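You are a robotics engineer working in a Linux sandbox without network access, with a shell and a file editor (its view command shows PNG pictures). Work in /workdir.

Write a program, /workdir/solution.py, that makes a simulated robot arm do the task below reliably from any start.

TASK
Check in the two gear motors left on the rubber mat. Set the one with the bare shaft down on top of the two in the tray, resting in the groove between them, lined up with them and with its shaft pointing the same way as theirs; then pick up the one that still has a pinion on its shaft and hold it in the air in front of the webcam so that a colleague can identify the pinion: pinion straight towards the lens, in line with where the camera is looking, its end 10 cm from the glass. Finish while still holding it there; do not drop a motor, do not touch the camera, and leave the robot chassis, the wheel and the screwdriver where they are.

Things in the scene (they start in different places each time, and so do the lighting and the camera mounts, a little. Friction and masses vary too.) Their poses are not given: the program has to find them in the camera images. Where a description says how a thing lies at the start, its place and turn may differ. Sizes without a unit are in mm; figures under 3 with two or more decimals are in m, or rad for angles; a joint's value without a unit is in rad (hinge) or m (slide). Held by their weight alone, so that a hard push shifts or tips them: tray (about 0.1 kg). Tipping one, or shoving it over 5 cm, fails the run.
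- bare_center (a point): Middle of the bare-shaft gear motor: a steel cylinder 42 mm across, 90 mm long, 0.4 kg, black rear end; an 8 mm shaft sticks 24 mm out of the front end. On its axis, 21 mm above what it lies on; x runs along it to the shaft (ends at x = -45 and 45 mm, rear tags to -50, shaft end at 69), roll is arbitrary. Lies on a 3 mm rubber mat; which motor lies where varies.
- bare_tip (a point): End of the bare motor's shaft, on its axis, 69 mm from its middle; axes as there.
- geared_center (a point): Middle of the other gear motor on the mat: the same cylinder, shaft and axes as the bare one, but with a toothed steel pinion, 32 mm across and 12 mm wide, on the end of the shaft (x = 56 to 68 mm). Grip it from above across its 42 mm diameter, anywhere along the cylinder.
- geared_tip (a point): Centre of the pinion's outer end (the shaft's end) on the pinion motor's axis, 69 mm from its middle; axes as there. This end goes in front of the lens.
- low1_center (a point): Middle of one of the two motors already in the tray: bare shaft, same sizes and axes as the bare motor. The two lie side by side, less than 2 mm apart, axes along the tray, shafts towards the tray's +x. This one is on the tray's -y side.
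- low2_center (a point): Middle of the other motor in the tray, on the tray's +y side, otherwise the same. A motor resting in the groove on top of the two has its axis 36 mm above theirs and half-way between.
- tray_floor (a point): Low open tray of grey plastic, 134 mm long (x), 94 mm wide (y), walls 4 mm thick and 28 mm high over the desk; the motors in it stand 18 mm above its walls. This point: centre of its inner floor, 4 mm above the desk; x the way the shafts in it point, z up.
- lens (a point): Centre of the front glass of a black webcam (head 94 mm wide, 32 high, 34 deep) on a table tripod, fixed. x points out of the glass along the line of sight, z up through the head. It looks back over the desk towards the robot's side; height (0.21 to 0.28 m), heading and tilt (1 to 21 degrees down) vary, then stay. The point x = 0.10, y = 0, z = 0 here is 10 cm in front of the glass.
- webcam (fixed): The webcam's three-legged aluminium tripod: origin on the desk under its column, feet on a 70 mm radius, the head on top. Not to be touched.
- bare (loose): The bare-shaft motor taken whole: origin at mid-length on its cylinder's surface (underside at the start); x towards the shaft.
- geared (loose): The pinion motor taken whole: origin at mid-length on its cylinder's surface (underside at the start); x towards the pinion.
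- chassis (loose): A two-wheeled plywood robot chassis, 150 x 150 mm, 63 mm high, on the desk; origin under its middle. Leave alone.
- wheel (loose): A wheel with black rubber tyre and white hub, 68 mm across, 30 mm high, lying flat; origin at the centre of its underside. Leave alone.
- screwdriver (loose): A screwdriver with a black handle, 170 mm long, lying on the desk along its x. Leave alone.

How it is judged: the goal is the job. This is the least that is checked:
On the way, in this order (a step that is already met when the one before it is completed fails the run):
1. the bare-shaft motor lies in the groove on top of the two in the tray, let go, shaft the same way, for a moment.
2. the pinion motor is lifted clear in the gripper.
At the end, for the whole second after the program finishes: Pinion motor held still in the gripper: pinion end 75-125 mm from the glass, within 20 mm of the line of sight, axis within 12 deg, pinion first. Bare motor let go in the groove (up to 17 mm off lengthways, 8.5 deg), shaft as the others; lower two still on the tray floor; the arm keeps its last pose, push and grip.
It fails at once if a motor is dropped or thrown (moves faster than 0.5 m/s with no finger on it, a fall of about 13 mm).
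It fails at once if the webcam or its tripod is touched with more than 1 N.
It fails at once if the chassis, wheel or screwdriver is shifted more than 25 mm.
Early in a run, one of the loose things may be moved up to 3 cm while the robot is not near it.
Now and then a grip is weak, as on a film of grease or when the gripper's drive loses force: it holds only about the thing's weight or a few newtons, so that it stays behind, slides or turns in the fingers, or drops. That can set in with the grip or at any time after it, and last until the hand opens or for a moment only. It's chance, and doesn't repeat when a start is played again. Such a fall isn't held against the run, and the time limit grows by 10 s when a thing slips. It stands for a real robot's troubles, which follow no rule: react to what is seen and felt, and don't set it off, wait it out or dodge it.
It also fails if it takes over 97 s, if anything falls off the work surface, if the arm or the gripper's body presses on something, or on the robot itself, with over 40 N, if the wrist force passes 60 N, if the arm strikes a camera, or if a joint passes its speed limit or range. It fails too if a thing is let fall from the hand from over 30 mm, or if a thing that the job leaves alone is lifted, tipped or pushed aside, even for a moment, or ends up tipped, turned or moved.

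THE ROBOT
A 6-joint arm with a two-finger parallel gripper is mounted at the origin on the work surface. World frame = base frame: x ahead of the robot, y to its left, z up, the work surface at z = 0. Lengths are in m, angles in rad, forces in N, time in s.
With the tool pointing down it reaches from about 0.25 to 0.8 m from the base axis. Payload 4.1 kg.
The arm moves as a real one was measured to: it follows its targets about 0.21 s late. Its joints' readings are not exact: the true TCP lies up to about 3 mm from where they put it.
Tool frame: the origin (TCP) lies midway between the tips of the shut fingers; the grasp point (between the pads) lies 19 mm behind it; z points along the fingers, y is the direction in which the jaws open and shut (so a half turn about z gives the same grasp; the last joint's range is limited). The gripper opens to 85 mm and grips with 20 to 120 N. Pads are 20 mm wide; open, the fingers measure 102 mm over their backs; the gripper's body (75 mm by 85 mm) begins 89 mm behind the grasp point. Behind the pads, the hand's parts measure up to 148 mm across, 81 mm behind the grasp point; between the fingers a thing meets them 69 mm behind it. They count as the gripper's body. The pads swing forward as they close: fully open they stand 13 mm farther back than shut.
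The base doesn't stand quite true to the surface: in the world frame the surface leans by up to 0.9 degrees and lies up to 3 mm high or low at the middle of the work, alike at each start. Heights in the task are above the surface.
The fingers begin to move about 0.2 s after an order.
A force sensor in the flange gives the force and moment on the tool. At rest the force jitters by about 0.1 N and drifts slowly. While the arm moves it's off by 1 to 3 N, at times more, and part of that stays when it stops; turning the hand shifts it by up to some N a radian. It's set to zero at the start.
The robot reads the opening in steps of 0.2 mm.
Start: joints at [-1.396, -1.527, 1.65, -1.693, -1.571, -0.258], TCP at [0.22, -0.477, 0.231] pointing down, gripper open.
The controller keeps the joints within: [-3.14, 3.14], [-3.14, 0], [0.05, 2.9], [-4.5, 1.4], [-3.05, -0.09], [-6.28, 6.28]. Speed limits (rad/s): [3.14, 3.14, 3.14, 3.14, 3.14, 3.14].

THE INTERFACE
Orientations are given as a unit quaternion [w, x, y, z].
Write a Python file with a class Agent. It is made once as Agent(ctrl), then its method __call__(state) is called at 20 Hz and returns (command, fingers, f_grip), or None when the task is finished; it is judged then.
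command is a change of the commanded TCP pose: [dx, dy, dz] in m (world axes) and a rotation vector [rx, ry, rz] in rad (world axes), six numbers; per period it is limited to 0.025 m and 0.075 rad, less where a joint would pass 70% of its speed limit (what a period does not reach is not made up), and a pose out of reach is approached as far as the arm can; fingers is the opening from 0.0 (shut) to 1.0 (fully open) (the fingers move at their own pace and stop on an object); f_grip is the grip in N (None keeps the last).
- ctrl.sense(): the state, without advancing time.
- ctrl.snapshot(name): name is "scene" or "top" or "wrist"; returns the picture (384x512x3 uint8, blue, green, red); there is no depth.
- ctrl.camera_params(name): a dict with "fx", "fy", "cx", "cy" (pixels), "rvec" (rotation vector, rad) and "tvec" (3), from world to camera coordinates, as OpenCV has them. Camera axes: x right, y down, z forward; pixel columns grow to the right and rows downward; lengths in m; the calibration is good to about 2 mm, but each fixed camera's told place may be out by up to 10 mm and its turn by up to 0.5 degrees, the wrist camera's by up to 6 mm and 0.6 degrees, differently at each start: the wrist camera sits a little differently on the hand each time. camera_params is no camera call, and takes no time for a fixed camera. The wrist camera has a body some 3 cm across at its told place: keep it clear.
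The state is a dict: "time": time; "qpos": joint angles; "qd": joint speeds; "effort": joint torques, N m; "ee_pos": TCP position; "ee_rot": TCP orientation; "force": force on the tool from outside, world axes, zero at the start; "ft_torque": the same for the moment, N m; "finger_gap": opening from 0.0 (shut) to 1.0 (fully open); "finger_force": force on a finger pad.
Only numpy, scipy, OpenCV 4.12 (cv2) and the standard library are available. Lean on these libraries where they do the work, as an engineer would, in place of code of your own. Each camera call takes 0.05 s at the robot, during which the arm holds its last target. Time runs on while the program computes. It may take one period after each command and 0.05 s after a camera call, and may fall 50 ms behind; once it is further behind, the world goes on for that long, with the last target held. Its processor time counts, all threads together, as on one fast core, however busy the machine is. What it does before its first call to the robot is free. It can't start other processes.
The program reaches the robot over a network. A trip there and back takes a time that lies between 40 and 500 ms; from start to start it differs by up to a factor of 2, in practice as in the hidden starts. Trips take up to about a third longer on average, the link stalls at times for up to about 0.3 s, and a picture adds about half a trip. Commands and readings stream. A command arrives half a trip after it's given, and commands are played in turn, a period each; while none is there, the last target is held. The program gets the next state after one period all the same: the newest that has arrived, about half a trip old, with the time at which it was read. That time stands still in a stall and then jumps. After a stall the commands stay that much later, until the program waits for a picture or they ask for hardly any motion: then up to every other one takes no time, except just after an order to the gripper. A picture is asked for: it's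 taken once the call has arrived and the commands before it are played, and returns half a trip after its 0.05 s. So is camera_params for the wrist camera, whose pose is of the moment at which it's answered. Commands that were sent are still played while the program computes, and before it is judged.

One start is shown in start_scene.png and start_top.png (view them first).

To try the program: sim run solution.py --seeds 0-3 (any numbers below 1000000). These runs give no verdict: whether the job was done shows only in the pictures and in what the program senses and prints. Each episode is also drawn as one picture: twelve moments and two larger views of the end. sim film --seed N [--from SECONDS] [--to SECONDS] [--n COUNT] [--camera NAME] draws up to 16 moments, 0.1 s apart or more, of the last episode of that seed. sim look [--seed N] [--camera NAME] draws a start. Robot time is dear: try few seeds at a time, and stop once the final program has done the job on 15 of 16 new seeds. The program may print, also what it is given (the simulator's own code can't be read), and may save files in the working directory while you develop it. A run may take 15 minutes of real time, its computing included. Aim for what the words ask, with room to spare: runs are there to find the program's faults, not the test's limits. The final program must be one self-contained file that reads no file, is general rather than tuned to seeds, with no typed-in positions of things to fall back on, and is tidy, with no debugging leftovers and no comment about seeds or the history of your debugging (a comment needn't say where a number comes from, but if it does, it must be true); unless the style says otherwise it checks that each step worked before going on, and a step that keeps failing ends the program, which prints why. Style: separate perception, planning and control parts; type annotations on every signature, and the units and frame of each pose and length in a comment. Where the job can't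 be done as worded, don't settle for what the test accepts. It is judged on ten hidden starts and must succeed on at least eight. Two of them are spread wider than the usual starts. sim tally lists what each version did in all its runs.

View /workdir/start_scene.png

View /workdir/start_top.png

```bash
cd /workdir; ls -la; sim --help; sim run --help; sim look --help; sim film --help; nproc; python3 -V
```

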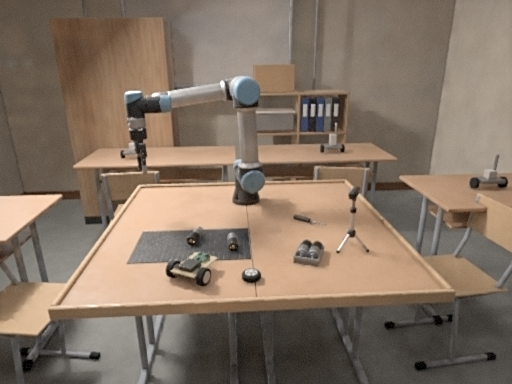

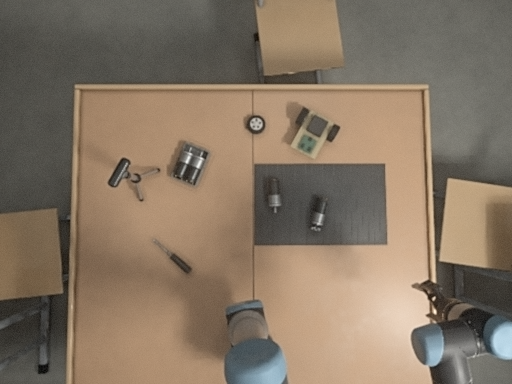

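```text
total 532
drwxr-xr-x  3 agent agent   4096 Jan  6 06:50 .
drwxr-xr-x 23 root  root    4096 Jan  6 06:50 ..
drwxr-xr-x  2 agent agent   4096 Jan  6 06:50 pics
-rw-r--r--  1 agent agent 266952 Jan  1  1970 start_scene.png
-rw-r--r--  1 agent agent 259658 Jan  1  1970 start_top.png
usage: sim [-h] {run,look,film,tally} ...

positional arguments:
  {run,look,film,tally}

options:
  -h, --help            show this help message and exit
usage: sim run [-h] [--seeds SEEDS] [--film] program

positional arguments:
  program

options:
  -h, --help     show this help message and exit
  --seeds SEEDS
  --film
usage: sim look [-h] [--seed SEED] [--camera CAMERA]

options:
  -h, --help       show this help message and exit
  --seed SEED
  --camera CAMERA
usage: sim film [-h] [--seed SEED] [--from START] [--to STOP] [--n N]
                [--camera CAMERA]

options:
  -h, --help       show this help message and exit
  --seed SEED
  --from START
  --to STOP
  --n N
  --camera CAMERA
4
Python 3.13.15
```

```bash
cd /workdir; for s in 1 2 3 4 5 6; do sim look --seed $s --camera top; done; sim look --seed 1 --camera wrist; sim look --seed 1; ls pics; sim tally; python3 -c "import matplotlib"; pip list 2>/dev/null
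```

```text
picture: /workdir/pics/look_1.png
picture: /workdir/pics/look_2.png
picture: /workdir/pics/look_3.png
picture: /workdir/pics/look_4.png
picture: /workdir/pics/look_5.png
picture: /workdir/pics/look_6.png
picture: /workdir/pics/look_7.png
picture: /workdir/pics/look_8.png
look_1.png
look_2.png
look_3.png
look_4.png
look_5.png
look_6.png
look_7.png
look_8.png
no runs yet
Traceback (most recent call last):
  File "<string>", line 1, in <module>
    import matplotlib
ModuleNotFoundError: No module named 'matplotlib'
```

```bash
cd /workdir; python3 -c "
import cv2,numpy as np
I=[cv2.imread(f'pics/look_{i}.png') for i in range(1,9)]
print([i.shape for i in I])
cv2.imwrite('m.png',np.vstack([np.hstack(I[:3]),np.hstack(I[3:6]),np.hstack(I[6:]+[I[0]*0])]))"
```

View /workdir/m.png

```text
[(384, 512, 3), (384, 512, 3), (384, 512, 3), (384, 512, 3), (384, 512, 3), (384, 512, 3), (384, 512, 3), (384, 512, 3)]
```

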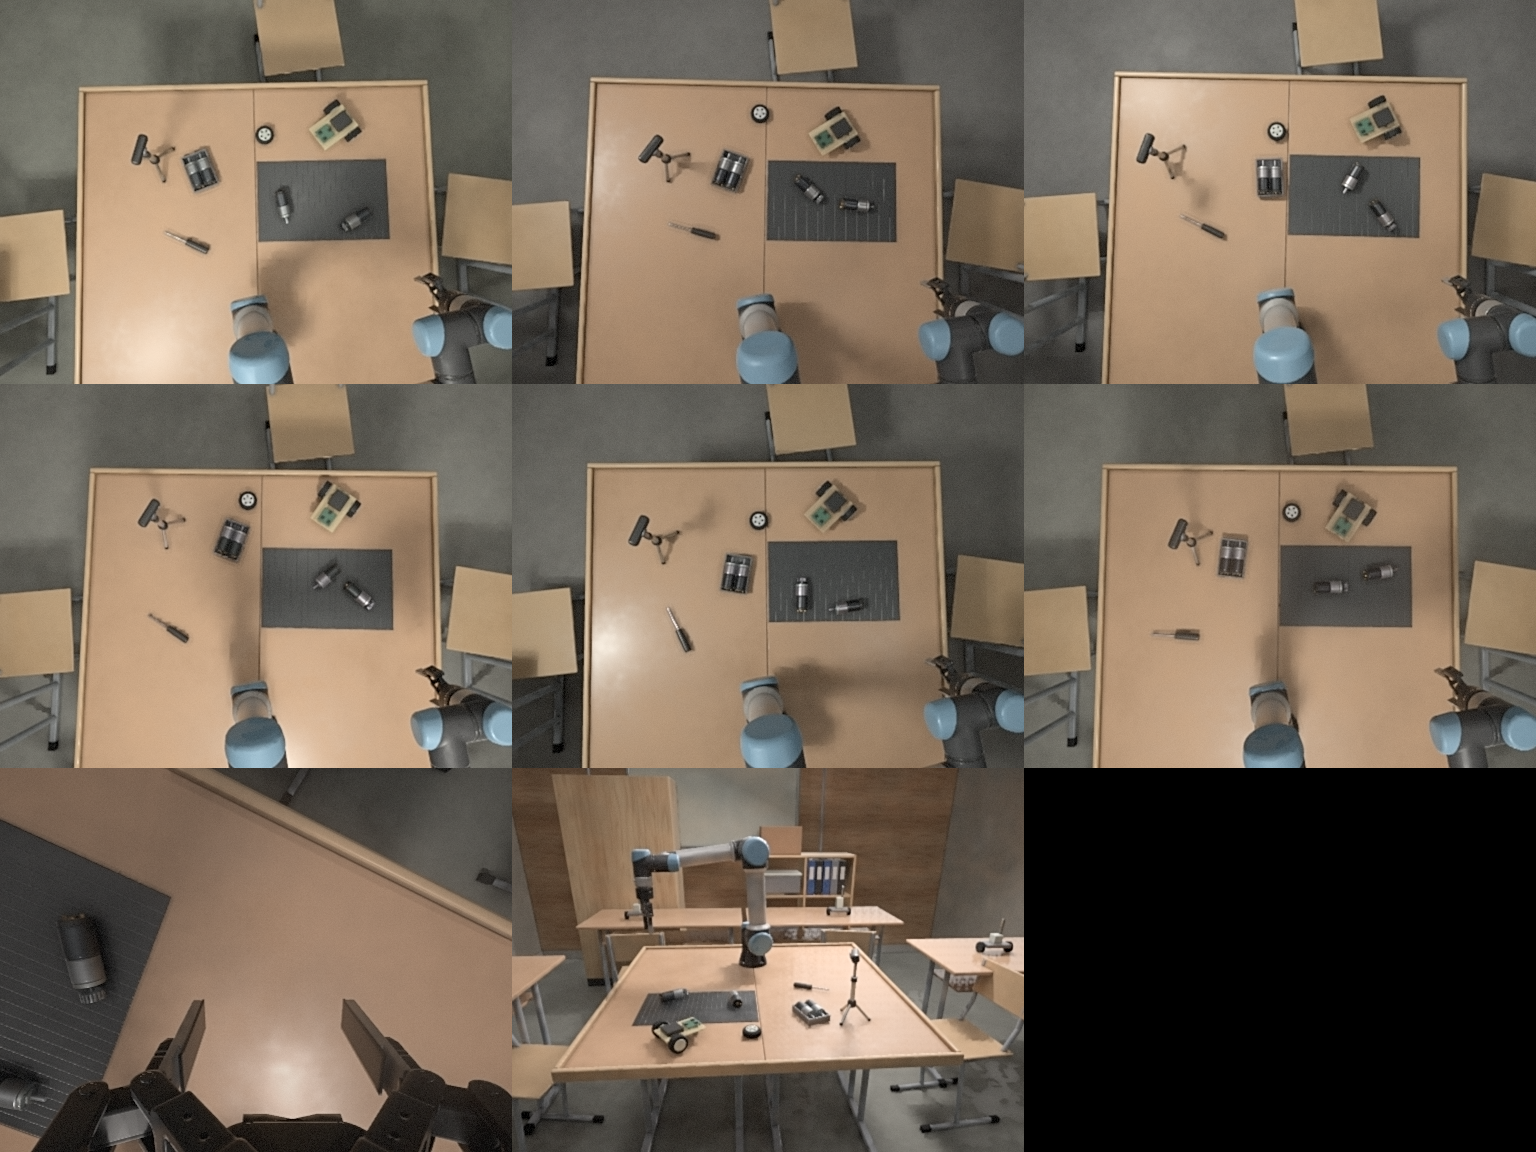

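```bash
cd /workdir; mkdir -p dev d; cat > dev/p0.py <<'E'
import numpy as np, cv2
from scipy.spatial.transform import Rotation as Ro
np.set_printoptions(precision=4,suppress=True)
class Agent:
    def __init__(s,c): s.c=c
    def __call__(s,st):
        print(st)
        R=Ro.from_quat(st['ee_rot'],scalar_first=True).as_matrix(); print(R)
        for n in ['top','scene','wrist']:
            p=s.c.camera_params(n); Rc=Ro.from_rotvec(np.ravel(p['rvec'])).as_matrix(); C=-Rc.T@np.ravel(p['tvec'])
            print(n,p,C,Rc.T,s.c.sense()['time'])
        print('in tool',R.T@(C-st['ee_pos']),R.T@Rc.T)
        for i in range(3):
            s.c.snapshot('wrist'); print(s.c.sense()['time'])
        return None
E
sim run dev/p0.py --seeds 1
```

```text
seed 1: ran (2.72 s)
  peaks (forces smoothed over 0.04 s; joint_speed as a share of its limit): {'wrist_N': 0.02, 'joint_speed': 0.0}
  printed:
    {'time': 0.0, 'qpos': array([-1.3961, -1.5271,  1.6496, -1.6932, -1.5708, -0.2581]), 'qd': array([-0.0005,  0.0004, -0.0022, -0.0004,  0.0021,  0.0019]), 'effort': array([  0.3277, -24.9094, -22.9313,  -2.549 ,   0.0636,   0.0372]), 'ee_pos': array([ 0.2202, -0.4766,  0.2312]), 'ee_rot': array([-0.    ,  0.8424, -0.5388, -0.    ]), 'force': array([0., 0., 0.]), 'ft_torque': array([0.0048, 0.0032, 0.0018]), 'finger_force': 0.0, 'finger_gap': 0.9992740046838406}
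    [[ 0.4194 -0.9078 -0.    ]
     [-0.9078 -0.4194  0.0001]
     [-0.0001 -0.     -1.    ]]
    top {'fx': 369.9244705794349, 'fy': 369.9244705794349, 'cx': 250.85392304984876, 'cy': 190.89179101148358, 'rvec': array([ 2.1668, -2.2109,  0.0661]), 'tvec': array([0.0421, 0.5326, 1.295 ])} [0.4519 0.0298 1.3257] [[-0.0201 -0.9979  0.0621]
     [-0.9998  0.0202  0.0012]
     [-0.0024 -0.0621 -0.9981]] 0.0
    scene {'fx': 381.83034290344466, 'fy': 381.83034290344466, 'cx': 254.7496720348715, 'cy': 200.8672433525022, 'rvec': array([ 1.505 ,  1.3994, -0.9661]), 'tvec': array([-0.0759, -0.0377,  2.0496])} [ 1.9352 -0.0804  0.6757] [[ 0.078   0.3462 -0.9349]
     [ 0.9969 -0.0198  0.0758]
     [ 0.0077 -0.938  -0.3466]] 0.0
    wrist {'fx': 303.0672666914432, 'fy': 303.0672666914432, 'cx': 254.86305433175878, 'cy': 192.24780228929893, 'rvec': array([-0.6578,  2.9849,  0.4063]), 'tvec': array([0.0151, 0.4712, 0.5669])} [ 0.2683 -0.5431  0.4203] [[-0.9074 -0.405  -0.1124]
     [-0.4203  0.8744  0.2425]
     [ 0.0001  0.2673 -0.9636]] 0.1167
    in tool [ 0.0806 -0.0158 -0.1891] [[ 0.001  -0.9636 -0.2672]
     [ 1.      0.0009  0.0004]
     [-0.0001 -0.2672  0.9636]]
    0.5167
    0.9
    1.3
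1 run
```

```bash
cd /workdir; cat > dev/p1.py <<'E'
import numpy as np, cv2, pickle, os
from scipy.spatial.transform import Rotation as Ro
np.set_printoptions(precision=4,suppress=True)
def down(yaw,tilt=0):
    return Ro.from_euler('z',yaw)*Ro.from_euler('y',-tilt)*Ro.from_euler('x',np.pi)
CP=np.array([.08,-.016,-.189]); CZ=np.array([-.267,0,.9636])
def look(t,R,d): return np.array(t)-R.apply(CP+CZ*d),R
class Agent:
    def __init__(s,c):
        s.c=c; s.st=c.sense(); s.p=s.st['ee_pos'].copy(); s.R=Ro.from_quat(s.st['ee_rot'],scalar_first=True); s.g=s.run(); s.f=1.; s.D=[]; s.L=[]
    def __call__(s,st):
        s.st=st; s.L.append((st,s.p.copy())); c=next(s.g,None)
        return None if c is None else (c,s.f,60)
    def move(s,p,R,v=.35):
        dp=np.array(p)-s.p; dr=(R*s.R.inv()).as_rotvec()
        n=int(max(np.linalg.norm(dp)/v,np.linalg.norm(dr)/1.3)*1.57/.05)+4
        u=np.diff((1-np.cos(np.linspace(0,np.pi,n+1)))/2)
        for k in u:
            s.p=s.p+dp*k; yield np.r_[dp*k,dr*k]
        s.R=R
        for i in range(8): yield np.zeros(6)
    def snap(s,n='wrist'):
        im=s.c.snapshot(n); s.D.append((n,im,s.c.camera_params(n),s.c.sense()))
    def run(s):
        s.snap('top'); s.snap('scene')
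        W=[.58,.34,.245]
        for p,R in [look([.47,-.22,0],down(0),.5),look([.46,-.08,.02],down(0),.27),look([.41,-.33,.02],down(0),.27),([.5,0,.3],down(0)),look([.58,.19,.02],down(0),.3),([.5,.1,.35],down(.5)),
            look(W,down(1.2,.27),.3),look(W,down(1.2,.9),.3),look(W,down(1.2,1.3),.3),look([.55,.2,.3],down(.6,.9),.3),look(W,down(0,1.1),.3)]:
            yield from s.move(p,R); s.snap(); print(s.st['time'],p,s.c.sense()['ee_pos']-p,s.st['qpos'],s.st['force'])
        pickle.dump((s.D,s.L),open('/workdir/d/p1.pkl','wb'))
E
sim run dev/p1.py --seeds 1; python3 -c "
import cv2,numpy as np,pickle
D,L=pickle.load(open('d/p1.pkl','rb'))
I=[d[1] for d in D[2:]]; I=[I[i] for i in (0,1,2,4,6,7,8,9,10)]
cv2.imwrite('m.png',np.vstack([np.hstack(I[:3]),np.hstack(I[3:6]),np.hstack(I[6:])]))"
```

View /workdir/m.png

```text
seed 1: ran (27.67 s)
  peaks (forces smoothed over 0.04 s; joint_speed as a share of its limit): {'wrist_N': 1.28, 'joint_speed': 0.64}
  printed:
    3.0417 [ 0.5235 -0.236   0.2928] [-0. -0. -0.] [-0.6651 -1.4167  1.3713 -1.5254 -1.5707 -0.6549] [ 1.6764  3.8453 -0.2671]
    5.375 [ 0.4521 -0.096   0.0912] [ 0. -0.  0.] [-0.507  -1.5739  2.0639 -2.0602 -1.5708 -0.5072] [ 1.2276  3.7351 -0.8051]
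    7.7083 [ 0.4021 -0.346   0.0912] [-0.  0. -0.] [-0.9582 -1.419   1.9058 -2.0576 -1.5708 -0.9578] [1.9403 4.0178 0.3214]
    10.7833 [0.5, 0, 0.3] [ 0. -0.  0.] [-0.2778 -1.5959  1.5477 -1.5229 -1.5708 -0.2781] [ 1.9583  4.9832 -0.061 ]
    13.1667 [0.5801 0.174  0.1201] [-0. -0.  0.] [ 0.0627 -1.2811  1.6414 -1.9306 -1.5707  0.0624] [1.3325 4.6449 0.6966]
    15.5167 [0.5, 0.1, 0.35] [ 0.  0. -0.] [-0.0655 -1.553   1.3831 -1.4017 -1.5708 -0.5553] [ 0.5128  5.8907 -0.0046]
    17.7417 [0.5853 0.3094 0.3415] [-0.  0. -0.] [ 0.1677 -1.3425  1.2181 -1.5855 -1.3464 -0.9991] [-1.71    7.7191  0.7643]
    19.7417 [0.5665 0.2612 0.3073] [-0.  0. -0.] [-0.1949 -1.5977  1.864  -2.0422 -0.7116 -1.3   ] [-3.0361  2.679   1.4331]
    21.4333 [0.56   0.2443 0.2719] [ 0. -0.  0.] [-0.3634 -1.5369  2.1497 -2.1981 -0.298  -1.5532] [-3.2385  1.8384  1.435 ]
    23.5167 [0.4944 0.1426 0.3623] [ 0.  0. -0.] [-0.4524 -2.0848  2.1779 -2.2154 -0.8038 -0.842 ] [-1.7833  3.8385  1.2858]
    25.5917 [0.4909 0.324  0.2905] [ 0.0001 -0.0011  0.0004] [ 0.5983 -1.5913  2.241  -3.2322 -2.0755  0.289 ] [-3.0582  4.8197  1.5705]
seed 1 drawn, picture: /workdir/pics/film_2_1.png
1 run
```

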